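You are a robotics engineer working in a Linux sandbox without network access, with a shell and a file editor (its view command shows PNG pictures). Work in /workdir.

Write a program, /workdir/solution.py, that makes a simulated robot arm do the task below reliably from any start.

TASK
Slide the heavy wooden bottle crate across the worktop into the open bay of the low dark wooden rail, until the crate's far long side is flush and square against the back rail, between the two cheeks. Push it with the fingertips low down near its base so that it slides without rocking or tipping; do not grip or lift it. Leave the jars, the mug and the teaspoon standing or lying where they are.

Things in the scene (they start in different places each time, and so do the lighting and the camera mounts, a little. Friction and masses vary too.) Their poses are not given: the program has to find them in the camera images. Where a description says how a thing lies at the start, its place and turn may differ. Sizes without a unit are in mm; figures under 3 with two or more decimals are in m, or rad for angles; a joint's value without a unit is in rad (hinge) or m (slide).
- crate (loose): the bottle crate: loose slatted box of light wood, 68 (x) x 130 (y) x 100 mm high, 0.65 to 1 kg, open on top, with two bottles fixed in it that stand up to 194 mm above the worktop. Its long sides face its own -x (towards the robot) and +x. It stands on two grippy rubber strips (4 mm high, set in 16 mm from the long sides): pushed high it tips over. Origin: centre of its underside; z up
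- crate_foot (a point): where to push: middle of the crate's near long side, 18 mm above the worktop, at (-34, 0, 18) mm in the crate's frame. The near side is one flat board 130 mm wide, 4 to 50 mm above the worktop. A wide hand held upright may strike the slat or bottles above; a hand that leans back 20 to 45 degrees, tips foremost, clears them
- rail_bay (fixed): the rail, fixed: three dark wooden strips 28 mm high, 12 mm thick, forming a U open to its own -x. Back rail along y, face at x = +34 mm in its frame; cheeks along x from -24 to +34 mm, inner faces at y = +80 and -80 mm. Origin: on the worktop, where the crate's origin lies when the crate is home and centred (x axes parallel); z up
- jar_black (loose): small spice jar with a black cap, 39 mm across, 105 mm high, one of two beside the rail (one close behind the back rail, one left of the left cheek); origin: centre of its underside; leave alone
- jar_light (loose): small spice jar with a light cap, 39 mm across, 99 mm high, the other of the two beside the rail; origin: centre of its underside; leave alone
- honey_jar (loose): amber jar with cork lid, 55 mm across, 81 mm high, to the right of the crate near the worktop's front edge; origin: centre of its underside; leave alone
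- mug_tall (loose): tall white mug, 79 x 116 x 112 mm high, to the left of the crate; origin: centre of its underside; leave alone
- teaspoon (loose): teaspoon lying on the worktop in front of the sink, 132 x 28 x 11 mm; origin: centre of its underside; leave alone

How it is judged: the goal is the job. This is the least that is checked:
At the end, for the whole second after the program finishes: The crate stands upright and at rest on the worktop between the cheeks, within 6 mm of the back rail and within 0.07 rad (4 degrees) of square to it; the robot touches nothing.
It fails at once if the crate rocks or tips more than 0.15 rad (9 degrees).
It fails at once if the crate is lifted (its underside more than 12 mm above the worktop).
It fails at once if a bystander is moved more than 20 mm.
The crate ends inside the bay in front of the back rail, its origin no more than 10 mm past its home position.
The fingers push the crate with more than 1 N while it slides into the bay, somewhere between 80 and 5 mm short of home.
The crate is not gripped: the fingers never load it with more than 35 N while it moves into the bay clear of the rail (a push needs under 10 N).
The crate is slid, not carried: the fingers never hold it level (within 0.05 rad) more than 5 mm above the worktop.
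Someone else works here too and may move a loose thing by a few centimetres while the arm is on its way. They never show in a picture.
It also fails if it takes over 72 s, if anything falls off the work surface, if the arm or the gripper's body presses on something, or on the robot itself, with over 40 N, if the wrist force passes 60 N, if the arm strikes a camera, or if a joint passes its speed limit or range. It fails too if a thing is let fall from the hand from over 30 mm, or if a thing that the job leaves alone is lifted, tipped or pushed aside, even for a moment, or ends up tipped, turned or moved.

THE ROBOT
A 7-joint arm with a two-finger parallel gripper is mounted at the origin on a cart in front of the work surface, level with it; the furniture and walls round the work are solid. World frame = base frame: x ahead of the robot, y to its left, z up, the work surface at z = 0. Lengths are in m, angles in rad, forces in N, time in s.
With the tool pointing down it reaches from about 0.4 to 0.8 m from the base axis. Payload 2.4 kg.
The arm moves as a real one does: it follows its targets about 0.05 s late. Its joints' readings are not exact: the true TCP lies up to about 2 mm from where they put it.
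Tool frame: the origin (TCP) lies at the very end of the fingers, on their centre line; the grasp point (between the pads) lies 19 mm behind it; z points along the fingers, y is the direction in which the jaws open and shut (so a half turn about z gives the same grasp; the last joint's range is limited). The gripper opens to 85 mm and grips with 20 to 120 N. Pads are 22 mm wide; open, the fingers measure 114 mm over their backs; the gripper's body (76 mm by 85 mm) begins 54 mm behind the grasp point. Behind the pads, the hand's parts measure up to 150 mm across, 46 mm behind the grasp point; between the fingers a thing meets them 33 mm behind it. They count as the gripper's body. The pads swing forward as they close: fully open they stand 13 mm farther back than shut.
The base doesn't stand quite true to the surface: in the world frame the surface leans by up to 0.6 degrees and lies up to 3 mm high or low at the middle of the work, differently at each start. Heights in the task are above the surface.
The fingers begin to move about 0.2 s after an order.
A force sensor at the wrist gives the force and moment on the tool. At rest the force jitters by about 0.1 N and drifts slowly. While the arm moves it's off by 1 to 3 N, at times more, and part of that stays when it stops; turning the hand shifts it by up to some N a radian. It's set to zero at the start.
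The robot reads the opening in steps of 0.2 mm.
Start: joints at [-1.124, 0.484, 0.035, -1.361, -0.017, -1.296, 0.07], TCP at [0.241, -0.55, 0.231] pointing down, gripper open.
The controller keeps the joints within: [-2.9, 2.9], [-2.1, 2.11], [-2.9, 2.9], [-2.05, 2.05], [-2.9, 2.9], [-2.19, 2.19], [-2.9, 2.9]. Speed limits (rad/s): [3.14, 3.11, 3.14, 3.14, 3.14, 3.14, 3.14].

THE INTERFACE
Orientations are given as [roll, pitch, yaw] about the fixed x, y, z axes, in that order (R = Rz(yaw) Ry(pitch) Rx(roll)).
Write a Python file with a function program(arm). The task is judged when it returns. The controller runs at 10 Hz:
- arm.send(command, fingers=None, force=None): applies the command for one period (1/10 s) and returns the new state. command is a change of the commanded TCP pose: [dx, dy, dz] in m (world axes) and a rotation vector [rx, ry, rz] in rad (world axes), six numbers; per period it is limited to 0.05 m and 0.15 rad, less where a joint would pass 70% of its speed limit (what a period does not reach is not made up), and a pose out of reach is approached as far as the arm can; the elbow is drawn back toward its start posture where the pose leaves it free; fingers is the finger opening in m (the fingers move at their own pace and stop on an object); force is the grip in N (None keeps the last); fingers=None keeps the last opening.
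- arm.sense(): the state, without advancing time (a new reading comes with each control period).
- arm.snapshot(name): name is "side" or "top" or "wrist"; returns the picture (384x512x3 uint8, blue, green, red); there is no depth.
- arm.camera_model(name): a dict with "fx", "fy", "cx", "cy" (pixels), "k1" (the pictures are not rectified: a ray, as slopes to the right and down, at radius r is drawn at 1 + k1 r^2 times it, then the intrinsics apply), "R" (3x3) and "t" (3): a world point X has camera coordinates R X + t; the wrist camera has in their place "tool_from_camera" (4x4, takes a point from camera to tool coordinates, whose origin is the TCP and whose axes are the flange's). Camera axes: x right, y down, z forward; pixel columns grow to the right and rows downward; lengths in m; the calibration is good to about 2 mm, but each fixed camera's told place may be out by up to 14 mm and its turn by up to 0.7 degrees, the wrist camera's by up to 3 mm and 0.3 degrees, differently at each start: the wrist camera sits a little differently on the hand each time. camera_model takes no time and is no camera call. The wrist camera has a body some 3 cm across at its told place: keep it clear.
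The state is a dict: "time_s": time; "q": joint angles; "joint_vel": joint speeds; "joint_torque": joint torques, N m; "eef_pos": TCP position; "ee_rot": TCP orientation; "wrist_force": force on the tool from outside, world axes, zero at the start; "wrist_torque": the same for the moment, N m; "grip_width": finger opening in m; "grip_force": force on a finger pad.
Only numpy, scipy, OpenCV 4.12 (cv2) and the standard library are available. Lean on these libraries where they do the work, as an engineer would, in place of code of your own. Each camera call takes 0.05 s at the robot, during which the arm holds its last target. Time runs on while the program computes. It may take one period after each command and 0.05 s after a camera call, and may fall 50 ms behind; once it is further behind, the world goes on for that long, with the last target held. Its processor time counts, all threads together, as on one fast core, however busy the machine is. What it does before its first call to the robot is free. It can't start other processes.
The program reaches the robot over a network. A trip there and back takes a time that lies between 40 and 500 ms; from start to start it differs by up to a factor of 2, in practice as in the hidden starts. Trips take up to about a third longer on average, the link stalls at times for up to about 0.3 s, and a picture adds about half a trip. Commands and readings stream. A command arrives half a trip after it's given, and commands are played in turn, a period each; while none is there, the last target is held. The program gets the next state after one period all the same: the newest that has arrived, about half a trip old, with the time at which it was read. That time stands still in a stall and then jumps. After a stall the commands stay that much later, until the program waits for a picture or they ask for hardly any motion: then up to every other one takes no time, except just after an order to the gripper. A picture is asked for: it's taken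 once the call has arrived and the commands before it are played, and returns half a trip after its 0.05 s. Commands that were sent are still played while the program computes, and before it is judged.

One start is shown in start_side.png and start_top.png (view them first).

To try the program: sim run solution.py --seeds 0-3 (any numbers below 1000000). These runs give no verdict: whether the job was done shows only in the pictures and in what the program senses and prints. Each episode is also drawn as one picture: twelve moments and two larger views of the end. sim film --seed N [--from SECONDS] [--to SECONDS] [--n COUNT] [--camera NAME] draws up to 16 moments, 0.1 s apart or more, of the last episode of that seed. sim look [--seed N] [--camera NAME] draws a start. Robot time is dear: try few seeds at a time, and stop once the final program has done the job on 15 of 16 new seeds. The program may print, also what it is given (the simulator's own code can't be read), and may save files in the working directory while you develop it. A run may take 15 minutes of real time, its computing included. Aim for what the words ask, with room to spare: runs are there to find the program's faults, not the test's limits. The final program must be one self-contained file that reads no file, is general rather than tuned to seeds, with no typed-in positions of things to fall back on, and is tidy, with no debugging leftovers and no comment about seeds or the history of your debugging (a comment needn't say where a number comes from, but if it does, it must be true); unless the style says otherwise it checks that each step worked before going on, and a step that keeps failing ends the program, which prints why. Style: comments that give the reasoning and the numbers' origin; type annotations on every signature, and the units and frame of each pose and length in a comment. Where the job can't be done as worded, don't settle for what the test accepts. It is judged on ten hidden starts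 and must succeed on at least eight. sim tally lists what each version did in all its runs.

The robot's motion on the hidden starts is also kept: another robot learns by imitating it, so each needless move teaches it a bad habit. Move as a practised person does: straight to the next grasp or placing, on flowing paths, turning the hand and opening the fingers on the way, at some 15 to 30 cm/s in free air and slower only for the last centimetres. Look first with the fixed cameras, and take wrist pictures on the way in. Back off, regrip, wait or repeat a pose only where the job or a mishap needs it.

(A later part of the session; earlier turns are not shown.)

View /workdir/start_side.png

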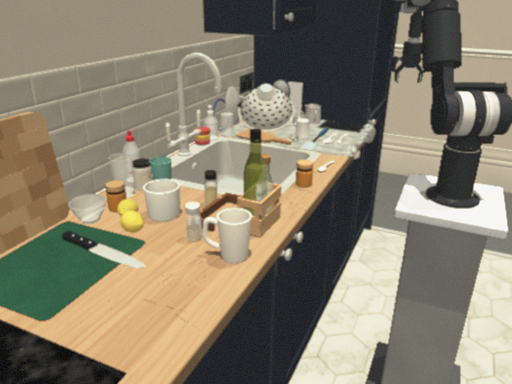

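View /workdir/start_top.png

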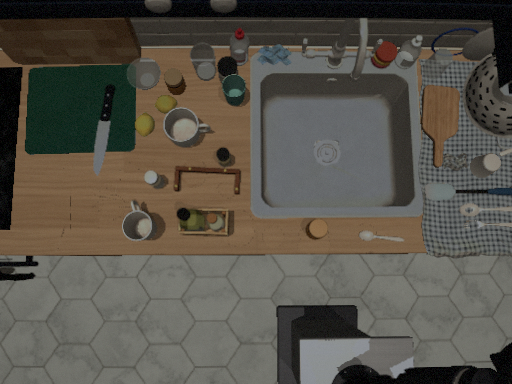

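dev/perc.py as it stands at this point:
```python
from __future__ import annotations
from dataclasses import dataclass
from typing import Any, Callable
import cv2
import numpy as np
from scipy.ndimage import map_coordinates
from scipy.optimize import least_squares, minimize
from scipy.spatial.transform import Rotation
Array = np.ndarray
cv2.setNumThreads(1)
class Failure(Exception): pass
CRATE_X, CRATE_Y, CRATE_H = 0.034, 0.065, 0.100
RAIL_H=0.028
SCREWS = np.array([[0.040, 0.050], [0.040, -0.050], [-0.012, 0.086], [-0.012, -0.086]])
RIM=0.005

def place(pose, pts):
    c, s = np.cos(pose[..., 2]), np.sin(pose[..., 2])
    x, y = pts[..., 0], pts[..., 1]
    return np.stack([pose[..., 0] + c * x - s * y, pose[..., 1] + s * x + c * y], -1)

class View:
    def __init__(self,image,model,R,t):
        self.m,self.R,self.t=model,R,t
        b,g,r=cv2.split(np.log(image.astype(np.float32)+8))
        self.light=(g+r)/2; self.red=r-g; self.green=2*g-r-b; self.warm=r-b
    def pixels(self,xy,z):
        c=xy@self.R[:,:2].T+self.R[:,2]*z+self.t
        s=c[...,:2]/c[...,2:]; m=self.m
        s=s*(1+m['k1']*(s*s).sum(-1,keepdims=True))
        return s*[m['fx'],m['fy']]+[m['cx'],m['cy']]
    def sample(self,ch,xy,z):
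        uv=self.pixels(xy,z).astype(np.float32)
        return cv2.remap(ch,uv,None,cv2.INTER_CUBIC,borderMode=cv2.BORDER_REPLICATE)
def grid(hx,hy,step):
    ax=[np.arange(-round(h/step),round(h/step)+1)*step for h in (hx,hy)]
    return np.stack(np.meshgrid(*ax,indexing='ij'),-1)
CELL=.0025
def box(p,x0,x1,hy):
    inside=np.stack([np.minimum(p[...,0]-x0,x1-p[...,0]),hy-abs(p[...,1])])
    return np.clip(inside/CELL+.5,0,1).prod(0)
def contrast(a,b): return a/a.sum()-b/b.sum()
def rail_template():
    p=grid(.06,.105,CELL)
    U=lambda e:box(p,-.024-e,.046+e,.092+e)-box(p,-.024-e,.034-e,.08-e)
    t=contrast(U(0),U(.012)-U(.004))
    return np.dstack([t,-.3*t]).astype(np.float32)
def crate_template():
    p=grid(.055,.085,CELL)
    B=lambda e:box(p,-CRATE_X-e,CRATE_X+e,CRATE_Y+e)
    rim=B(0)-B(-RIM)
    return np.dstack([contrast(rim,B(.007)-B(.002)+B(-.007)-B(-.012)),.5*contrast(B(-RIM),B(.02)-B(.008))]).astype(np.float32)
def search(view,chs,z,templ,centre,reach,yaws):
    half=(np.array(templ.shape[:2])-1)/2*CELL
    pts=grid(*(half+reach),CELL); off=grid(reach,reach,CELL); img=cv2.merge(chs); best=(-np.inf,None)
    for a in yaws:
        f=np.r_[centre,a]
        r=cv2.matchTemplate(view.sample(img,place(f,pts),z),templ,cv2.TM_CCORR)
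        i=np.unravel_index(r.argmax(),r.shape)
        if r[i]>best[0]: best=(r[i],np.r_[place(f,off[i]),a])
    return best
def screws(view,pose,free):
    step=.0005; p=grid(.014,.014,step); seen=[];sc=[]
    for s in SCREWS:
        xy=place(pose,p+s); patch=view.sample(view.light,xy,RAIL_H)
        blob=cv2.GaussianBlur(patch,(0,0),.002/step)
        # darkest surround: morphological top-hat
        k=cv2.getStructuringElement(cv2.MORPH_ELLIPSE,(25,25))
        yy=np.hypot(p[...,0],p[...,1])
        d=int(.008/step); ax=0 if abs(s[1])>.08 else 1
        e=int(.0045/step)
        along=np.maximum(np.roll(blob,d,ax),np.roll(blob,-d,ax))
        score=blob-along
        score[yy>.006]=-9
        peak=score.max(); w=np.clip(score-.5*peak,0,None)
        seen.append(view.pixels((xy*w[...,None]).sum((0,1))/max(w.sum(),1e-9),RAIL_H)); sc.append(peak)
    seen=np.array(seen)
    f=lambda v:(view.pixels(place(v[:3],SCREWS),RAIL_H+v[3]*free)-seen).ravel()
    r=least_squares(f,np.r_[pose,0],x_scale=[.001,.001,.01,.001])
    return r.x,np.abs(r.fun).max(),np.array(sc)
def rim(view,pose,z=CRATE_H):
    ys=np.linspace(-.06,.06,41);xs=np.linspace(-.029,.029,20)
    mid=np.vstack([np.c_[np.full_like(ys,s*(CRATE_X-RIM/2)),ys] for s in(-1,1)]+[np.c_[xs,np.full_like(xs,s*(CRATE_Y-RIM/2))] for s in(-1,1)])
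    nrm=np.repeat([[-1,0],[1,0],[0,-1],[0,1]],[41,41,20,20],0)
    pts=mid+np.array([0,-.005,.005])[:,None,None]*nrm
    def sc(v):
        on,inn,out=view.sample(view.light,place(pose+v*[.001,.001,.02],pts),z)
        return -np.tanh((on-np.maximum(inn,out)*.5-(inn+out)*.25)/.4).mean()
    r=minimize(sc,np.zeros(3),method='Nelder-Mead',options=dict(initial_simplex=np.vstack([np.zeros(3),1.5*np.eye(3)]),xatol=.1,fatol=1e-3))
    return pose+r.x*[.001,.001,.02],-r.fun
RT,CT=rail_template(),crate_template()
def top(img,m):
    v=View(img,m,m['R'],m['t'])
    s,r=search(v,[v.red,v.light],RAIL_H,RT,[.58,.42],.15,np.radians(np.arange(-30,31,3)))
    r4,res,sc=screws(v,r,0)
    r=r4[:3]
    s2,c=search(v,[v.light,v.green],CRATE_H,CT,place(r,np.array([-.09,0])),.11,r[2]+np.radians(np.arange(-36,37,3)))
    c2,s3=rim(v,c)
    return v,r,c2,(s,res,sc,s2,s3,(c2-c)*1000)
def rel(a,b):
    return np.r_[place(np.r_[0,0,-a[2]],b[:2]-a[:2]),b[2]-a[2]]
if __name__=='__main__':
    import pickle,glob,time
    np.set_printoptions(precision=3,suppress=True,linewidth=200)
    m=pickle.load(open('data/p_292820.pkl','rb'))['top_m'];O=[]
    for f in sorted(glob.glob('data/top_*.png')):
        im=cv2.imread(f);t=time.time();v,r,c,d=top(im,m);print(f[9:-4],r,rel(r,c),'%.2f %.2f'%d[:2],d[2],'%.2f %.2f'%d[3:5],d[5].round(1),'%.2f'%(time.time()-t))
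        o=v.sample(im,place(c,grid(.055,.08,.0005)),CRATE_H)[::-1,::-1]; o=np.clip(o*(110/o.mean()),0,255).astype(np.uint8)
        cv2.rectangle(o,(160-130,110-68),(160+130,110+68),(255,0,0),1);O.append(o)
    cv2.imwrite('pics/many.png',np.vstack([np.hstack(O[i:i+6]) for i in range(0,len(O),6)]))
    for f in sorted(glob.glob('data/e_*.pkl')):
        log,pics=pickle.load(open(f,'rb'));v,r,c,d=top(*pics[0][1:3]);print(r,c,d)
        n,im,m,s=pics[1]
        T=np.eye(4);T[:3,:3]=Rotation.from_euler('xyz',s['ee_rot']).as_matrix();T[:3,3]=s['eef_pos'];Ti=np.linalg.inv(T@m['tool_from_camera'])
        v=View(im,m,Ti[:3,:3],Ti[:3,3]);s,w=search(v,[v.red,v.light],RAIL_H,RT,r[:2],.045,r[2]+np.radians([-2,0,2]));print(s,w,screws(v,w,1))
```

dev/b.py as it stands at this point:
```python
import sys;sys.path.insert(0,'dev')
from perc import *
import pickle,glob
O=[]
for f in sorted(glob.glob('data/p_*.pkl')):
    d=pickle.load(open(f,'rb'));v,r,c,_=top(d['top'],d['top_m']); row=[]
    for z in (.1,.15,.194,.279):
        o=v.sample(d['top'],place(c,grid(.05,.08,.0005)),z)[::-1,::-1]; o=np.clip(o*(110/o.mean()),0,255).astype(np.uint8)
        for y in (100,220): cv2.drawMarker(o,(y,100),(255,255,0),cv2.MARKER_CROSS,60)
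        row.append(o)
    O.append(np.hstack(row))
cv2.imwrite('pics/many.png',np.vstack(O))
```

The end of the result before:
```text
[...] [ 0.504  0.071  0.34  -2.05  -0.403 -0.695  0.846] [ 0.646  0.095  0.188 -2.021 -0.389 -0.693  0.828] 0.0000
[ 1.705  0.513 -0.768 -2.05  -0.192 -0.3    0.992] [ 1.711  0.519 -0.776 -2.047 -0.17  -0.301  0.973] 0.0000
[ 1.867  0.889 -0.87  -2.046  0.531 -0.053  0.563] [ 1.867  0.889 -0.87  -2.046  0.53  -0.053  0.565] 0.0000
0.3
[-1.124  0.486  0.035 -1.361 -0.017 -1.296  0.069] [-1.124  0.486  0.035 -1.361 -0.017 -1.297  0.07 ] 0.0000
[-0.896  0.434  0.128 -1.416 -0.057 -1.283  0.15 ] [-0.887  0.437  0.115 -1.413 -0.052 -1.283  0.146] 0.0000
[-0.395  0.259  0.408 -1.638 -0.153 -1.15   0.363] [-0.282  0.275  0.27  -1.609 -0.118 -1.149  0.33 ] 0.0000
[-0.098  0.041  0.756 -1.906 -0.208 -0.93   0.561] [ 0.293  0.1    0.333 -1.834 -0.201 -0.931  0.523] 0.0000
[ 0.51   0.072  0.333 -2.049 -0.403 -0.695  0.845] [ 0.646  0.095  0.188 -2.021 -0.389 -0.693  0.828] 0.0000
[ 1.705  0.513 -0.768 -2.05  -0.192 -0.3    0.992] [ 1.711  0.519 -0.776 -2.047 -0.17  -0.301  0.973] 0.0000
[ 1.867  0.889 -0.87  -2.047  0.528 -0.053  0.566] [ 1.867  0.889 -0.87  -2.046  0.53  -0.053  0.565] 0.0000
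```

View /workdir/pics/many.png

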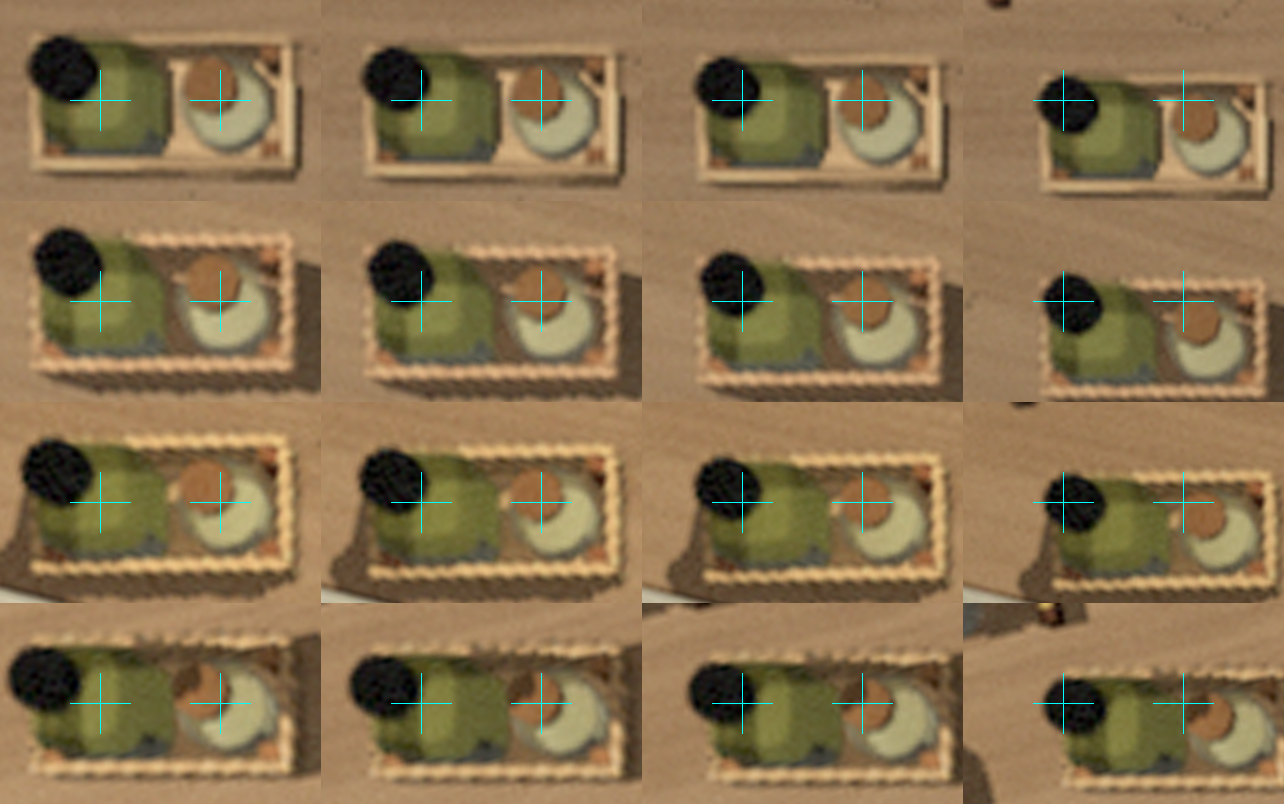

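```bash
cd /workdir; cat > solution.py <<'E'
"""Slide the bottle crate into the rail's bay with the tips of the two open fingers.

The overhead camera finds the rail and the crate. Its mount may be out by centimetres, but that
error is common to both, so it gives the crate's pose *relative to the rail* well. One wrist
picture on the way in fixes the rail in the robot's own frame. Two fingertips 85 mm apart then
steer the crate like a flat pusher, and the wrist force tells when it is seated.

Units are m, rad, N and s. Poses:
  planar pose  [x, y, yaw] of the rail or the crate, in the frame named where it is used;
  hand pose    [x, y, z, yaw, lean] in the world frame: the point midway between the fingertips'
               leading edges, the heading of the push, and the hand's lean back from upright.
"""
from __future__ import annotations

from typing import Any, Callable

import cv2
import numpy as np
from scipy.interpolate import BSpline
from scipy.ndimage import uniform_filter1d
from scipy.optimize import least_squares, minimize
from scipy.spatial.transform import Rotation

Array = np.ndarray
cv2.setNumThreads(1)  # all threads' time is charged, so more of them gain nothing

# Sizes from the task's description (m, in the thing's own frame).
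CRATE_X, CRATE_Y, CRATE_H = 0.034, 0.065, 0.100  # half depth, half length, height
MOUTH_X, BACK_X, CHEEK_Y = -0.024, 0.034, 0.080  # cheeks' tips, back rail's face, cheeks' faces
STRIP, RAIL_H = 0.012, 0.028                     # thickness and height of the rail's strips

# Marks measured in camera pictures (m, in the thing's own frame).
SCREWS = np.array([[0.040, 0.050], [0.040, -0.050], [-0.012, 0.086], [-0.012, -0.086]])
SCREW_Z = 0.029                                  # brass heads, 7 mm across, on top of the rail
RIM = 0.005                                      # width of the crate's bright top edge
CORK_Y, CORK_Z, CORK_R = -0.029, 0.194, 0.0125   # cork of the small bottle
CAP_Y, CAP_Z, CAP_R = 0.028, 0.270, 0.015        # black cap of the green bottle, its top at 0.28

# Leading edge of the open fingertips in the tool frame (m): half the pads' 22 mm width to the
# front, and 13 mm behind the TCP.
TIP = np.array([0.011, 0.0, -0.013])
# At this lean (37 degrees) the gripper's body and the wrist camera both stay behind the plane of
# the crate's near side.
PUSH_LEAN = 0.65
# The pads' lower corners hang 22 mm * sin(lean) = 13 mm below the pushing edge. This is as low as
# that edge can go with 7 mm left for the errors in the worktop's height and in the TCP.
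PUSH_Z = 0.020
# Gap (m) kept to the crate until the last look at it: more than the few centimetres by which
# someone may have moved it.
STAND_OFF = 0.060

PERIOD = 0.1                                     # s per command
FREE_SPEED, NEAR_SPEED = 0.30, 0.18              # m/s in the open, and beside the crate
TOUCH_SPEED, SLIDE_SPEED, SEAT_SPEED = 0.03, 0.05, 0.01  # m/s
ACCELERATION = 0.6                               # m/s^2
SEAT_WINDOW = 0.005  # m either side of home where the rail may be met: camera 3 mm + TCP 2 mm
SEAT_FORCE = 6.0     # N over the sliding force: twice the sensor's error in motion
JAM_FORCE = 18.0     # N; a free slide needs under 10
# Half of the 6 mm and 0.07 rad that the task allows; the rest is for the camera's error.
GAP_OK, SKEW_OK = 0.003, 0.035
ATTEMPTS = 3


class Failure(Exception):
    """A step did not work; the message says why."""


# ---------------------------------------------------------------------------------- geometry

def place(pose: Array, points: Array) -> Array:
    """Take points [x, y] (m) from a planar pose's own frame to the frame the pose is given in."""
    c, s = np.cos(pose[..., 2]), np.sin(pose[..., 2])
    x, y = points[..., 0], points[..., 1]
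    return np.stack([pose[..., 0] + c * x - s * y, pose[..., 1] + s * x + c * y], -1)


def compose(frame: Array, pose: Array) -> Array:
    """Express planar poses given in `frame` in the frame that `frame` is given in."""
    return np.concatenate([place(frame, pose), frame[..., 2:] + pose[..., 2:]], -1)


def inverse(pose: Array) -> Array:
    """Invert planar poses."""
    turn_back = pose * [0.0, 0.0, -1.0]
    return compose(turn_back, pose * [-1.0, -1.0, 0.0])


def grid(half: float, step: float) -> Array:
    """Square grid of points [x, y] (m) centred on the origin; rows run along x."""
    count = round(half / step)
    axis = np.arange(-count, count + 1) * step
    return np.stack(np.meshgrid(axis, axis, indexing="ij"), -1)


# ------------------------------------------------------------------------------------ vision

class View:
    """One picture, and the camera's pose: a world point X is at rot X + shift (m) in its frame."""

    def __init__(self, picture: Array, model: dict[str, Any], rot: Array, shift: Array) -> None:
        self.model, self.rot, self.shift = model, rot, shift
        # Differences of logarithms do not depend on how strong the light is, so one template
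        # serves in sun and shade. The offset of 8 grey levels tames the noise in black pixels.
        blue, green, red = cv2.split(np.log(picture.astype(np.float32) + 8))
        self.channels = {"light": (red + green) / 2, "red": red - green,
                         "green": 2 * green - red - blue}

    def pixels(self, points: Array, z: float) -> Array:
        """Pixel [column, row] of world points [x, y] at height z (m)."""
        m = self.model
        ray = points @ self.rot[:, :2].T + self.rot[:, 2] * z + self.shift
        slope = ray[..., :2] / ray[..., 2:]
        slope *= 1 + m["k1"] * (slope ** 2).sum(-1, keepdims=True)
        return slope * [m["fx"], m["fy"]] + [m["cx"], m["cy"]]

    def sample(self, channel: str, points: Array, z: float) -> Array:
        """A channel's values at a 2-D array of world points [x, y] at height z (m)."""
        return cv2.remap(self.channels[channel], self.pixels(points, z).astype(np.float32), None,
                         cv2.INTER_CUBIC, borderMode=cv2.BORDER_REPLICATE)


# A template is a list of layers (channel, height in m, weights on a grid in the thing's frame).
# Each layer is matched at its own height, which takes out the parallax.
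Template = list[tuple[str, float, Array]]
CELL = 0.0025  # m per template cell, about one pixel of the overhead camera


def inside(depth: Array) -> Array:
    """Anti-aliased mask of a shape, from each cell's depth (m) inside its outline."""
    return np.clip(depth / CELL + 0.5, 0.0, 1.0)


def contrast(mask: Array, surround: Array) -> Array:
    """Weights that give the mean over a mask less the mean over its surround."""
    return (mask / mask.sum() - surround / surround.sum()).astype(np.float32)


def rail_template() -> Template:
    """The rail is a U redder and darker than the worktop; its outline is taken at half height."""
    x, y = np.moveaxis(grid(0.120, CELL), -1, 0)
    outer = np.minimum.reduce([x - MOUTH_X, BACK_X + STRIP - x, CHEEK_Y + STRIP - abs(y)])
    depth = np.minimum(outer, np.maximum(x - BACK_X, abs(y) - CHEEK_Y))
    weights = contrast(inside(depth), inside(depth + 0.012) - inside(depth + 0.004))
    return [("red", RAIL_H / 2, weights), ("light", RAIL_H / 2, -0.3 * weights)]


def crate_template() -> Template:
    """The crate is a bright rim round green glass, with a red cork and a black cap above it."""
    x, y = np.moveaxis(grid(0.100, CELL), -1, 0)
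    depth = np.minimum(CRATE_X - abs(x), CRATE_Y - abs(y))

    def band(start: float, end: float) -> Array:
        return inside(depth - start) - inside(depth - end)

    def disc(centre_y: float, radius: float) -> Array:
        within = radius - np.hypot(x, y - centre_y)
        return contrast(inside(within), inside(within + 0.007) - inside(within + 0.001))

    # The discs' weights bring their stronger or weaker contrast near to the rim's.
    return [("light", CRATE_H, contrast(band(0, RIM), band(-0.007, -0.002) + band(0.007, 0.012))),
            ("green", CRATE_H, 0.3 * contrast(inside(depth - RIM), band(-0.020, -0.008))),
            ("red", CORK_Z, disc(CORK_Y, CORK_R)),
            ("light", CAP_Z, -0.2 * disc(CAP_Y, CAP_R))]


RAIL_TEMPLATE, CRATE_TEMPLATE = rail_template(), crate_template()


def match(view: View, template: Template, guess: Array, reach: float, turn: float) -> Array:
    """Best planar pose (world) of a template within +-reach (m) and +-turn (rad) of a guess."""
    size = len(template[0][2])
    middle = (size - 1) / 2
    points = place(guess, grid(middle * CELL + round(reach / CELL) * CELL, CELL))
    planes = cv2.merge([view.sample(channel, points, z) for channel, z, _ in template])
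    weights = cv2.merge([layer for _, _, layer in template])
    # Steps of at most 4 degrees leave the ends of either thing within 3 mm of their place.
    angles = np.linspace(-turn, turn, 2 * int(np.ceil(turn / 0.07)) + 1)
    scores = np.array([
        cv2.matchTemplate(planes, cv2.warpAffine(
            weights, cv2.getRotationMatrix2D((middle, middle), np.degrees(angle), 1.0),
            (size, size)), cv2.TM_CCORR)
        for angle in angles])
    best, row, column = np.unravel_index(scores.argmax(), scores.shape)
    return compose(guess, np.r_[grid(reach, CELL)[row, column], angles[best]])


def find_screw(view: View, rail: Array, screw: Array) -> tuple[Array, float]:
    """Pixel and contrast of the screw near `screw` (m, rail frame), for a rough rail (world)."""
    step = 0.0005
    offsets = grid(0.018, step)
    points = place(rail, screw + offsets)
    patch = cv2.GaussianBlur(view.sample("light", points, SCREW_Z), (0, 0), 0.0015 / step)
    # A screw is brighter than the strip 7 mm to either side of it; bare worktop is not.
    along, apart = int(abs(screw[1]) < CHEEK_Y), round(0.007 / step)
    score = patch - np.maximum(np.roll(patch, apart, along), np.roll(patch, -apart, along))
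    score[np.linalg.norm(offsets, axis=-1) > 0.009] = 0.0
    weight = np.maximum(score - score.max() / 2, 0.0) + 1e-9
    return view.pixels(np.average(points, (0, 1), weight), SCREW_Z), float(score.max())


def find_rail(view: View, guess: Array, reach: float, turn: float) -> tuple[Array, float]:
    """The rail's planar pose and the worktop's height (m) there, both in the world frame."""
    rough = match(view, RAIL_TEMPLATE, guess, reach, turn)
    pixels, strength = map(np.array, zip(*(find_screw(view, rough, s) for s in SCREWS)))
    seen = strength > 0.2  # a screw in plain view gives about 0.5
    if seen.sum() < 3:
        raise Failure("the rail is not in the picture: fewer than three of its screws show")

    def misfit(fit: Array) -> Array:
        error = view.pixels(place(fit[:3], SCREWS[seen]), SCREW_Z + fit[3]) - pixels[seen]
        # The worktop is within 3 mm of z = 0; being that far off costs as much as one pixel.
        return np.append(error, fit[3] / 0.003)

    result = least_squares(misfit, np.append(rough, 0.0), x_scale=[1, 1, 10, 1])
    if np.abs(result.fun[:-1]).max() > 1.5:
        raise Failure("the screws in the picture do not fit the rail's pattern")
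    return result.x[:3], float(result.x[3])


def find_crate(view: View, rail: Array) -> Array:
    """The crate's planar pose in the rail's frame; `rail` is where this camera puts the rail."""
    # Search from home to 0.2 m before it, as far as the worktop reaches.
    rough = match(view, CRATE_TEMPLATE, compose(rail, np.array([-0.09, 0.0, 0.0])), 0.11, 0.55)
    corners = np.array([[1, 1], [-1, 1], [-1, -1], [1, -1]]) * [CRATE_X - RIM / 2, CRATE_Y - RIM / 2]
    outward = np.array([[0, 1], [-1, 0], [0, -1], [1, 0]])
    centre_line = np.linspace(corners, np.roll(corners, -1, 0), 34)[2:-2]
    probes = np.array([(centre_line + k * RIM * outward).reshape(-1, 2) for k in (0, -1, 1)])
    unit = np.array([0.001, 0.001, 0.02])  # each of these moves the rim by about 1 mm

    def cost(change: Array) -> float:
        on, *beside = view.sample("light", place(rough + change * unit, probes), CRATE_H)
        # Leaning on the brighter side keeps a shadow's edge from passing for the rim, and tanh
        # keeps a few glaring points from ruling the fit.
        ridge = on - (np.max(beside, 0) + np.mean(beside, 0)) / 2
        return -float(np.tanh(ridge / 0.4).mean())

    result = minimize(cost, np.zeros(3), method="Nelder-Mead", bounds=[(-4, 4)] * 3, options={
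        "initial_simplex": np.vstack([np.zeros(3), 1.5 * np.eye(3)]), "xatol": 0.1, "fatol": 1e-3})
    if -result.fun < 0.15:  # the rim gives about 0.5, and 0.3 in deep shade
        raise Failure("the crate is not in the picture in front of the rail")
    return compose(inverse(rail), rough + result.x * unit)


def overhead_view(arm: Any) -> View:
    """Take a picture with the fixed camera above the worktop."""
    model = arm.camera_model("top")
    return View(arm.snapshot("top"), model, model["R"], model["t"])


def wrist_view(arm: Any) -> View:
    """Take a wrist picture; the arm must be at rest, so that its state belongs to the picture."""
    picture, model, state = arm.snapshot("wrist"), arm.camera_model("wrist"), arm.sense()
    world_from_tool = np.eye(4)
    world_from_tool[:3, :3] = Rotation.from_euler("xyz", state["ee_rot"]).as_matrix()
    world_from_tool[:3, 3] = state["eef_pos"]
    camera_from_world = np.linalg.inv(world_from_tool @ model["tool_from_camera"])
    return View(picture, model, camera_from_world[:3, :3], camera_from_world[:3, 3])


# ---------------------------------------------------------------------------------- planning

def cheek_gaps(crate: Array) -> Array:
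    """Gaps (m, negative in collision) between the cheeks and crate poses in the rail's frame."""
    gaps = []
    for side in (1.0, -1.0):
        corner = place(crate, np.array([CRATE_X, side * CRATE_Y]))
        tip = place(inverse(crate), np.array([MOUTH_X, side * CHEEK_Y]))
        gaps += [np.maximum(MOUTH_X - corner[:, 0], CHEEK_Y - side * corner[:, 1]),
                 np.maximum(abs(tip[:, 0]) - CRATE_X, side * tip[:, 1] - CRATE_Y)]
    return np.concatenate(gaps)


def push_demands(crate: Array) -> tuple[Array, Array]:
    """What a path of crate poses asks of the fingers at each step.

    Returns the sideways share of the force, which friction must carry, and where along the near
    side (m from its middle) the force must act, which must lie between the fingers. In a slow
    slide the force follows the velocity, and the moment is radius^2 times the rate of turn.
    """
    radius = 0.050  # m; between the strips' radius of gyration and the distance to their ends
    lever = 0.045   # m from the near side to the centre of friction: pushing loads the far strip
    forward, sideways, turn = compose(inverse(crate[:-1]), crate[1:]).T
    forward = np.maximum(forward, 1e-5)
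    return sideways / forward, -(radius ** 2 * turn + lever * sideways) / forward


def plan_slide(start: Array) -> Array:
    """Crate poses (rail frame) from `start` to just short of home, gentle and clear of the cheeks."""
    # Once the crate is in the bay any free place will do, as there is no room left to steer.
    goal_y = np.clip(start[1], -0.010, 0.010) if start[0] > MOUTH_X - CRATE_X else 0.0
    u = np.linspace(0.0, 1.0, 41)
    x = start[0] + u * max(-SEAT_WINDOW - start[0], 0.001)
    basis = BSpline.design_matrix(u, np.r_[0, 0, np.linspace(0, 1, 7), 1, 1], 2).toarray()
    goal = np.array([goal_y, 0.0])

    def path(free: Array) -> Array:
        # The last two control points are the goal, so the path ends straight and square.
        return np.c_[x, basis @ np.vstack([start[1:], free.reshape(-1, 2), goal, goal])]

    def cost(free: Array) -> Array:
        crate = path(free)
        share, offset = push_demands(crate)
        # A centred crate has 15 mm on either side. Losing 1 mm of 14 is weighed like a tenth of
        # what the fingers can give: a sideways share of 0.6, or an offset of 42 mm.
        return np.concatenate([np.minimum(cheek_gaps(crate) - 0.014, 0.0) / 0.002,
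                               share / 0.3, (share / 0.4) ** 3, offset / 0.02, (offset / 0.025) ** 3,
                               np.diff(share) / 0.1, np.diff(offset) / 0.01])

    if start[0] > -0.020:
        # The back rail itself squares the crate over the last stretch.
        return np.c_[x, np.full_like(u, start[1]), start[2] * (1 - u)]
    straight = np.linspace(start[1:], goal, 7)[1:-1].ravel()
    crate = path(least_squares(cost, straight, x_scale=np.tile([0.01, 0.1], 5), ftol=1e-2).x)
    share, offset = push_demands(crate)
    if cheek_gaps(crate).min() < 0.003 or abs(share).max() > 0.8 or abs(offset).max() > 0.048:
        raise Failure(f"no push from behind steers the crate in from {np.round(start, 3)} "
                      "(x, y, yaw in the rail's frame)")
    return crate


def hand_behind(crate: Array, gap: float, z: float, lean: float, left: float = 0.0) -> Array:
    """Hand poses `gap` before the near side of crate poses (world), `left` of its middle (m)."""
    x, y, yaw = compose(crate, np.array([-CRATE_X - gap, left, 0.0])).T
    return np.stack(np.broadcast_arrays(x, y, z, yaw, lean), -1)


def curve(*control: Array) -> Array:
    """Hand poses along the Bezier curve with the given hand poses as control points."""
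    knots = np.repeat([0.0, 1.0], len(control))
    return BSpline(knots, np.array(control), len(control) - 1)(np.linspace(0.0, 1.0, 100))


def timed(path: Array, speed: Array | float, end_speed: float = 0.0) -> Array:
    """One hand pose per period along a path from rest, within a speed limit (m/s) at each pose."""
    # A turn counts as the travel of a point 0.15 m from the fingertips, such as the camera.
    steps = np.linalg.norm(np.diff(path, axis=0) * [1, 1, 1, 0.15, 0.15], axis=1) + 1e-9
    distance = np.r_[0.0, np.cumsum(steps)]
    limit = np.broadcast_to(speed, distance.shape).copy()
    limit[0], limit[-1] = 0.0, end_speed
    # The speed at a pose is the highest from which every limit can be met (v^2 = v0^2 + 2 a d).
    speeds = np.sqrt((limit ** 2 + 2 * ACCELERATION * abs(distance - distance[:, None])).min(1))
    times = np.r_[0.0, np.cumsum(2 * steps / (speeds[:-1] + speeds[1:]))]
    ticks = np.linspace(0.0, times[-1], int(np.ceil(times[-1] / PERIOD)) + 1)
    return np.column_stack([np.interp(ticks[1:], times, column) for column in path.T])


# ------------------------------------------------------------------------------------ motion

def tool_pose(hand: Array) -> tuple[Array, Rotation]:
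    """TCP position (m) and orientation in the world frame for a hand pose."""
    rot = Rotation.from_euler("xyz", [np.pi, -hand[4], hand[3]])
    return hand[:3] - rot.apply(TIP), rot


class Hand:
    """Turns hand poses into the arm's relative commands, and keeps the last pose commanded."""

    def __init__(self, arm: Any) -> None:
        self.arm = arm
        self.resync()

    def measured(self) -> Array:
        """The hand pose according to the newest state."""
        state = self.arm.sense()
        tip = state["eef_pos"] + Rotation.from_euler("xyz", state["ee_rot"]).apply(TIP)
        return np.r_[tip, state["ee_rot"][2], -state["ee_rot"][1]]

    def resync(self) -> None:
        """At rest in free air, carry on from the measured pose: clipped motion is not made up."""
        state = self.arm.sense()
        self.pose = self.measured()
        self.tcp, self.rot = state["eef_pos"], Rotation.from_euler("xyz", state["ee_rot"])

    def step(self, pose: Array) -> Array:
        """Command a hand pose for one period; returns the wrist force (N, world frame)."""
        tcp, rot = tool_pose(pose)
        state = self.arm.send(np.r_[tcp - self.tcp, (rot * self.rot.inv()).as_rotvec()])
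        self.pose, self.tcp, self.rot = pose, tcp, rot
        return state["wrist_force"]

    def move(self, path: Array, speed: float) -> None:
        """Follow hand poses through free air at `speed` (m/s) and come softly to rest."""
        poses = np.vstack([path[0], timed(path, speed), path[-1]])
        # Averaging over three periods rounds off the starts and ends of the speed ramps.
        for pose in uniform_filter1d(poses, 3, axis=0, mode="nearest"):
            self.step(pose)

    def check_arrival(self) -> None:
        """After a move and a picture, confirm that the hand is where it was sent."""
        miss = np.linalg.norm((self.measured() - self.pose)[:3])
        if miss > 0.02:
            raise Failure(f"the hand stopped {miss * 1000:.0f} mm from where it was sent")
        self.resync()


def swing_to_viewpoint(hand: Hand, crate: Array) -> None:
    """Swing round the base to where the wrist camera sees the rail past the crate (world)."""
    # From the right and above, the bottles hide none of the rail's screws.
    viewpoint = hand_behind(crate, STAND_OFF, 0.25, 0.42, left=-0.11)
    # A straight line would pass too near the base, so the path bows out to 0.47 m from it. The
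    # hand leans late, as leaning draws the wrist towards the base as well.
    middle = (hand.pose + viewpoint) / 2
    middle[:2] *= 2 * 0.47 / np.linalg.norm(middle[:2]) - 1
    middle[4] = 0.0
    hand.move(curve(hand.pose, middle, viewpoint), FREE_SPEED)


def descend_behind(hand: Hand, crate: Array, floor: float) -> None:
    """Come down behind the crate (world) to just over the worktop, whose height is `floor` (m)."""
    # The last of the lean is left for the approach: with all of it here the elbow would have to
    # fold beyond its limit.
    ready = hand_behind(crate, STAND_OFF, floor + 0.045, 0.50)
    above = hand_behind(crate, STAND_OFF, floor + 0.150, 0.42)
    hand.move(curve(hand.pose, above, ready), NEAR_SPEED)


def push_home(hand: Hand, rail: Array, floor: float, crate: Array) -> str:
    """Push the crate (rail frame) into the rail (world); returns how the push ended."""
    crates = compose(rail, plan_slide(crate))
    z = floor + PUSH_Z
    # The fingers are lined up and slow 8 mm before the crate, twice the error in its place.
    lined_up = hand_behind(crates[0], 0.008, z, PUSH_LEAN)
    slide = hand_behind(crates, 0.0, z, PUSH_LEAN)
    approach = curve(hand.pose, hand_behind(crates[0], 0.020, z, PUSH_LEAN), lined_up)
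    touch = np.linspace(lined_up, slide[0], 10)[1:-1]
    # Ease from the touch up to the sliding speed, and down again over the last 15 mm.
    travel = np.linalg.norm(slide[:, :2] - slide[0, :2], axis=1)
    slide_speed = np.minimum(np.interp(travel, [0.003, 0.012], [TOUCH_SPEED, SLIDE_SPEED]),
                             np.interp(travel[-1] - travel, [0, 0.015], [SEAT_SPEED, SLIDE_SPEED]))
    speed = np.r_[np.full(len(approach), NEAR_SPEED), np.full(len(touch), TOUCH_SPEED), slide_speed]

    ahead = np.array([np.cos(rail[2]), np.sin(rail[2]), 0.0])
    tare = hand.arm.sense()["wrist_force"]
    loads = []
    for pose in timed(np.vstack([approach, touch, slide]), speed, SEAT_SPEED):
        force = hand.step(pose) - tare
        if np.linalg.norm(force) > JAM_FORCE:
            return f"stopped early by a force of {np.linalg.norm(force):.0f} N"
        loads.append(-force @ ahead)

    # Creep on until the rail takes the load.
    sliding = float(np.median(loads[-10:]))
    home = slide[-1, :3] @ ahead + SEAT_WINDOW
    for _ in range(40):
        sent, reached = hand.pose[:3] @ ahead, hand.measured()[:3] @ ahead
        # Readings come late, and stall at times: never run more than 3.5 mm ahead of them.
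        advance = np.clip(min(reached + 0.0035, home + 2 * SEAT_WINDOW) - sent, 0, SEAT_SPEED * PERIOD)
        load = -(hand.step(hand.pose + np.r_[advance * ahead, 0.0, 0.0]) - tare) @ ahead
        if load > sliding + SEAT_FORCE:
            return f"slid at {sliding:.1f} N and met the rail with {load:.1f} N"
    return "the rail was not felt"


def withdraw(hand: Hand) -> None:
    """Draw the fingers straight off the crate, then back and up clear of it."""
    back = np.array([-np.cos(hand.pose[3]), -np.sin(hand.pose[3]), 0.0, 0.0, 0.0])
    clear = hand.pose + 0.045 * back + [0.0, 0.0, 0.025, 0.0, 0.0]
    hand.move(curve(hand.pose, hand.pose + 0.03 * back, clear), NEAR_SPEED)


# -------------------------------------------------------------------------------------- task

def describe(crate: Array) -> str:
    """Put a crate pose in the rail's frame into words."""
    return (f"crate {-crate[0] * 1000:.1f} mm short of home, {crate[1] * 1000:+.1f} mm to the left, "
            f"turned {np.degrees(crate[2]):+.1f} deg")


def is_home(crate: Array) -> bool:
    """Whether a crate pose in the rail's frame is flush, square and between the cheeks."""
    return abs(crate[0]) < GAP_OK and abs(crate[2]) < SKEW_OK and abs(crate[1]) < CHEEK_Y - CRATE_Y


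def seat_crate(arm: Any) -> None:
    """Do the job, or raise Failure."""
    view = overhead_view(arm)
    # The rail is looked for all over the worktop to the left of the sink, open towards the robot.
    rail_overhead, _ = find_rail(view, np.array([0.60, 0.45, 0.0]), 0.18, 0.55)
    crate = find_crate(view, rail_overhead)
    print("start:", describe(crate))

    hand = Hand(arm)
    swing_to_viewpoint(hand, compose(rail_overhead, crate))
    view = wrist_view(arm)
    hand.check_arrival()
    # The overhead camera's 14 mm and 0.7 degrees put the rail up to 31 mm from its true place.
    rail, floor = find_rail(view, rail_overhead, 0.04, 0.03)
    print(f"rail at {np.round(rail, 4)}, worktop at {floor * 1000:+.1f} mm")

    descend_behind(hand, compose(rail, crate), floor)
    # Look again just before touching, in case someone has moved the crate meanwhile.
    crate = find_crate(overhead_view(arm), rail_overhead)
    print("before the push:", describe(crate))
    for _ in range(ATTEMPTS):
        hand.check_arrival()
        print("push:", push_home(hand, rail, floor, crate))
        withdraw(hand)
        crate = find_crate(overhead_view(arm), rail_overhead)
        print("after the push:", describe(crate))
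        if is_home(crate):
            return
    raise Failure(f"the crate is not home after {ATTEMPTS} pushes")


def program(arm: Any) -> None:
    """Entry point."""
    try:
        seat_crate(arm)
        print("done: the crate is home")
    except Failure as reason:
        print("gave up:", reason)
E
cat > dev/off.py <<'E'
import sys;sys.path.insert(0,'.');sys.path.insert(0,'dev')
from solution import *
import pickle,glob,time
np.set_printoptions(precision=3,suppress=True,linewidth=200)
m=pickle.load(open('data/p_292820.pkl','rb'))['top_m'];O=[]
for f in sorted(glob.glob('data/top_*.png')):
    im=cv2.imread(f);t=time.process_time();v=View(im,m,m['R'],m['t']);r,fl=find_rail(v,np.array([.6,.45,0]),.18,.55);t1=time.process_time();c=find_crate(v,r);t2=time.process_time()
    try:
        p=plan_slide(c);sh,of=push_demands(p);msg='gap %.1f share %.2f off %.0f yawrange %.2f %.2f'%(cheek_gaps(p).min()*1e3,abs(sh).max(),abs(of).max()*1e3,p[:,2].min(),p[:,2].max())
    except Failure as e: msg=str(e)
    print(f[9:-4],r,c,msg,'t %.2f %.2f %.2f'%(t1-t,t2-t1,time.process_time()-t2))
    v.channels['im']=im;g=grid(.08,.0005)[50:-50]
    o=v.sample('im',place(compose(r,c),g),CRATE_H)[::-1,::-1]; o=np.clip(o*(110/o.mean()),0,255).astype(np.uint8)
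    cv2.rectangle(o,(160-130,110-68),(160+130,110+68),(255,0,0),1);O.append(o)
while len(O)%6:O.append(O[0]*0)
cv2.imwrite('pics/many.png',np.vstack([np.hstack(O[i:i+6]) for i in range(0,len(O),6)]))
E
OMP_NUM_THREADS=1 python3 dev/off.py
```

View /workdir/pics/many.png

```text
10 [ 0.606  0.43  -0.018] [-0.108 -0.023  0.129] gap 11.4 share 0.25 off 20 yawrange 0.00 0.20 t 0.21 0.16 0.05
11 [ 0.568  0.427 -0.105] [-0.119  0.027 -0.15 ] gap 11.9 share 0.22 off 17 yawrange -0.20 0.00 t 0.14 0.16 0.05
12 [ 0.565  0.42  -0.079] [-0.1   -0.027 -0.146] gap 4.2 share 0.53 off 37 yawrange -0.15 0.10 t 0.16 0.15 0.05
13 [0.622 0.413 0.022] [-0.125  0.028 -0.21 ] gap 12.4 share 0.12 off 12 yawrange -0.26 0.00 t 0.19 0.22 0.07
14 [0.578 0.432 0.266] [-0.104  0.003  0.082] gap 13.1 share 0.04 off 13 yawrange -0.04 0.08 t 0.19 0.15 0.03
15 [ 0.581  0.406 -0.079] [-0.108 -0.02  -0.072] gap 9.7 share 0.34 off 28 yawrange -0.07 0.11 t 0.13 0.14 0.05
16 [0.595 0.415 0.038] [-0.104 -0.028  0.121] gap 9.2 share 0.40 off 25 yawrange 0.00 0.21 t 0.13 0.16 0.06
17 [0.644 0.385 0.057] [-0.122 -0.007  0.058] gap 13.7 share 0.02 off 2 yawrange 0.00 0.07 t 0.14 0.14 0.02
18 [ 0.56   0.437 -0.061] [-0.093  0.007  0.016] gap 12.6 share 0.09 off 17 yawrange -0.08 0.02 t 0.13 0.15 0.03
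19 [ 0.56   0.424 -0.059] [-0.113  0.014  0.011] gap 12.2 share 0.14 off 18 yawrange -0.12 0.01 t 0.14 0.15 0.05
20 [0.575 0.43  0.118] [-0.114 -0.029  0.174] gap 11.1 share 0.24 off 21 yawrange 0.00 0.28 t 0.14 0.15 0.06
21 [ 0.564  0.476 -0.093] [-0.104  0.029 -0.149] gap 8.9 share 0.41 off 24 yawrange -0.21 0.00 t 0.15 0.16 0.06
22 [0.582 0.427 0.146] [-0.109  0.03   0.134] gap 5.3 share 0.52 off 35 yawrange -0.12 0.13 t 0.13 0.14 0.04
23 [ 0.579  0.491 -0.084] [-0.104  0.019 -0.123] gap 11.8 share 0.18 off 18 yawrange -0.20 0.00 t 0.14 0.21 0.08
24 [0.574 0.429 0.1  ] [-0.11   0.005 -0.177] gap 13.6 share 0.04 off 10 yawrange -0.18 0.00 t 0.19 0.21 0.02
25 [0.622 0.421 0.021] [-0.124 -0.021  0.113] gap 12.5 share 0.11 off 13 yawrange 0.00 0.18 t 0.17 0.20 0.04
26 [0.546 0.413 0.187] [-0.099  0.005 -0.138] gap 13.8 share 0.03 off 7 yawrange -0.14 0.00 t 0.13 0.15 0.02
27 [0.572 0.454 0.006] [-0.096  0.016 -0.114] gap 11.3 share 0.26 off 15 yawrange -0.14 0.00 t 0.14 0.17 0.06
28 [ 0.577  0.497 -0.067] [-0.123 -0.011  0.167] gap 14.1 share 0.03 off 3 yawrange 0.00 0.17 t 0.14 0.15 0.03
29 [0.578 0.404 0.004] [-0.119 -0.027 -0.053] gap 9.6 share 0.34 off 28 yawrange -0.05 0.20 t 0.13 0.17 0.07
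30 [0.57  0.436 0.114] [-0.1    0.021 -0.151] gap 11.3 share 0.26 off 18 yawrange -0.19 0.00 t 0.13 0.16 0.06
31 [0.614 0.427 0.069] [-0.105  0.013  0.048] gap 11.5 share 0.23 off 21 yawrange -0.08 0.05 t 0.18 0.20 0.06
32 [0.56  0.438 0.029] [-0.104  0.027  0.049] gap 6.8 share 0.44 off 33 yawrange -0.13 0.05 t 0.19 0.16 0.04
33 [0.541 0.429 0.006] [-0.105 -0.007  0.012] gap 13.3 share 0.05 off 8 yawrange 0.00 0.06 t 0.14 0.15 0.02
```

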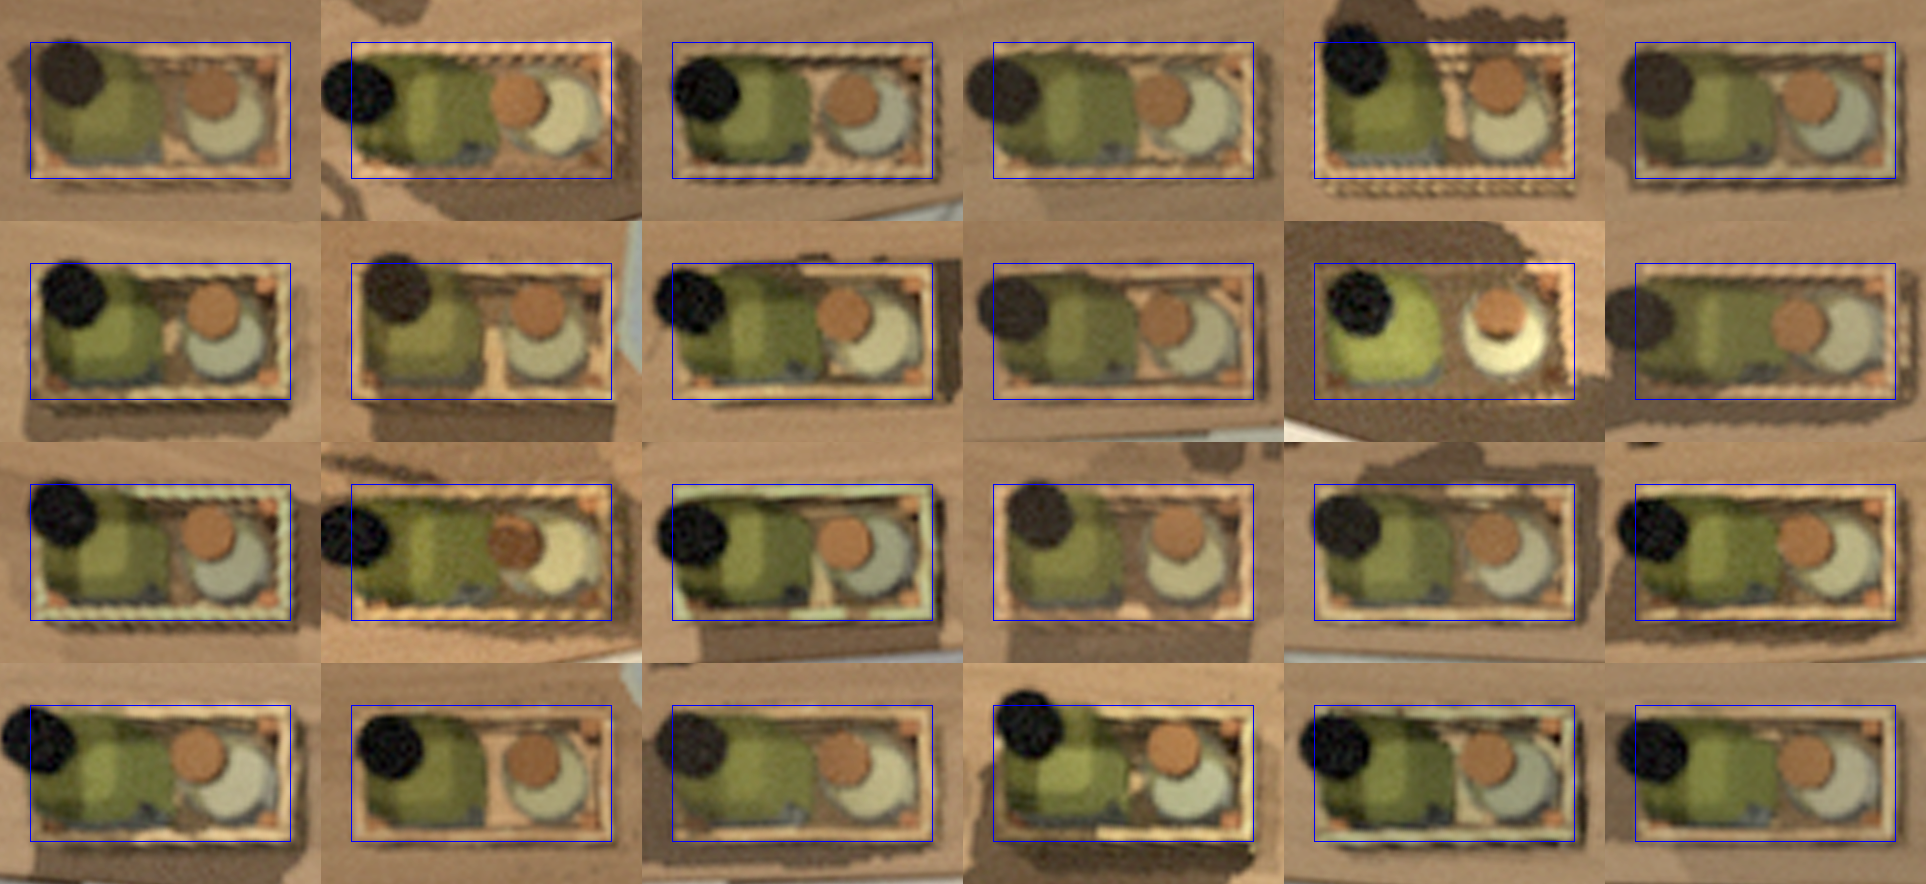

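```bash
cd /workdir; cat > dev/tip.py <<'E'
import sys;sys.path.insert(0,'.')
from solution import *
import pickle
d=pickle.load(open('data/p_292820.pkl','rb'));m=d['wrist_m'];T=np.linalg.inv(m['tool_from_camera']);v=View(d['wrist'],m,T[:3,:3],T[:3,3])
o=cv2.resize(d['wrist'][220:340,80:400],None,fx=4,fy=4,interpolation=cv2.INTER_CUBIC);o=np.clip(o*1.5,0,255).astype(np.uint8)
for x in(.011,-.011):
  for y in(.0427,-.0427):
    p=(v.pixels(np.array([x,y]),-.013)-[80,220]+.5)*4;cv2.drawMarker(o,tuple(p.astype(int)),(0,0,255),cv2.MARKER_CROSS,12)
cv2.imwrite('pics/r.png',o)
E
python3 dev/tip.py
cat > dev/rec.txt <<'E'

import pickle
class Rec:
    def __init__(s,a): s.a=a;s.log=[];s.pics=[]
    def send(s,c,**k): r=s.a.send(c,**k);s.log.append((np.array(c),r));return r
    def sense(s): return s.a.sense()
    def camera_model(s,n): return s.a.camera_model(n)
    def snapshot(s,n): i=s.a.snapshot(n);s.pics.append((n,i,s.a.camera_model(n),s.a.sense(),len(s.log)));return i
_program=program
def program(arm):
    r=Rec(arm);_program(r);r.snapshot('wrist')
    fn=f'data/r_{int(abs(arm.camera_model("top")["t"][0])*1e6)}.pkl';pickle.dump((r.log,r.pics),open(fn,'wb'));print(fn)
E
cat solution.py dev/rec.txt > dev/run.py; sim run dev/run.py --seeds 0,12
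```

View /workdir/pics/r.png

```text
seed 0: ran (15.09 s, 0.17 s of it while the program computed)
  peaks (forces smoothed over 0.04 s; joint_speed as a share of its limit): {'wrist_N': 33.54, 'joint_speed': 0.45}
  printed:
    start: crate 115.9 mm short of home, -0.5 mm to the left, turned +10.2 deg
    rail at [0.5742 0.4274 0.1069], worktop at +1.1 mm
    before the push: crate 116.4 mm short of home, -0.4 mm to the left, turned +10.8 deg
    push: slid at 1.7 N and met the rail with 12.7 N
    after the push: crate -0.5 mm short of home, -2.8 mm to the left, turned +0.4 deg
    done: the crate is home
    data/r_292820.pkl
seed 12: ran (14.42 s, 0.17 s of it while the program computed)
  peaks (forces smoothed over 0.04 s; joint_speed as a share of its limit): {'wrist_N': 24.91, 'joint_speed': 0.71}
  printed:
    start: crate 102.5 mm short of home, -27.6 mm to the left, turned -8.4 deg
    rail at [ 0.5467  0.401  -0.0467], worktop at +0.8 mm
    before the push: crate 102.5 mm short of home, -27.6 mm to the left, turned -8.4 deg
    push: slid at 5.0 N and met the rail with 11.1 N
    after the push: crate 1.1 mm short of home, -0.7 mm to the left, turned -0.1 deg
    done: the crate is home
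    data/r_267435.pkl
seed 0 drawn, picture: /workdir/pics/film_8_0.png
seed 12 drawn, picture: /workdir/pics/film_8_12.png
2 run
```

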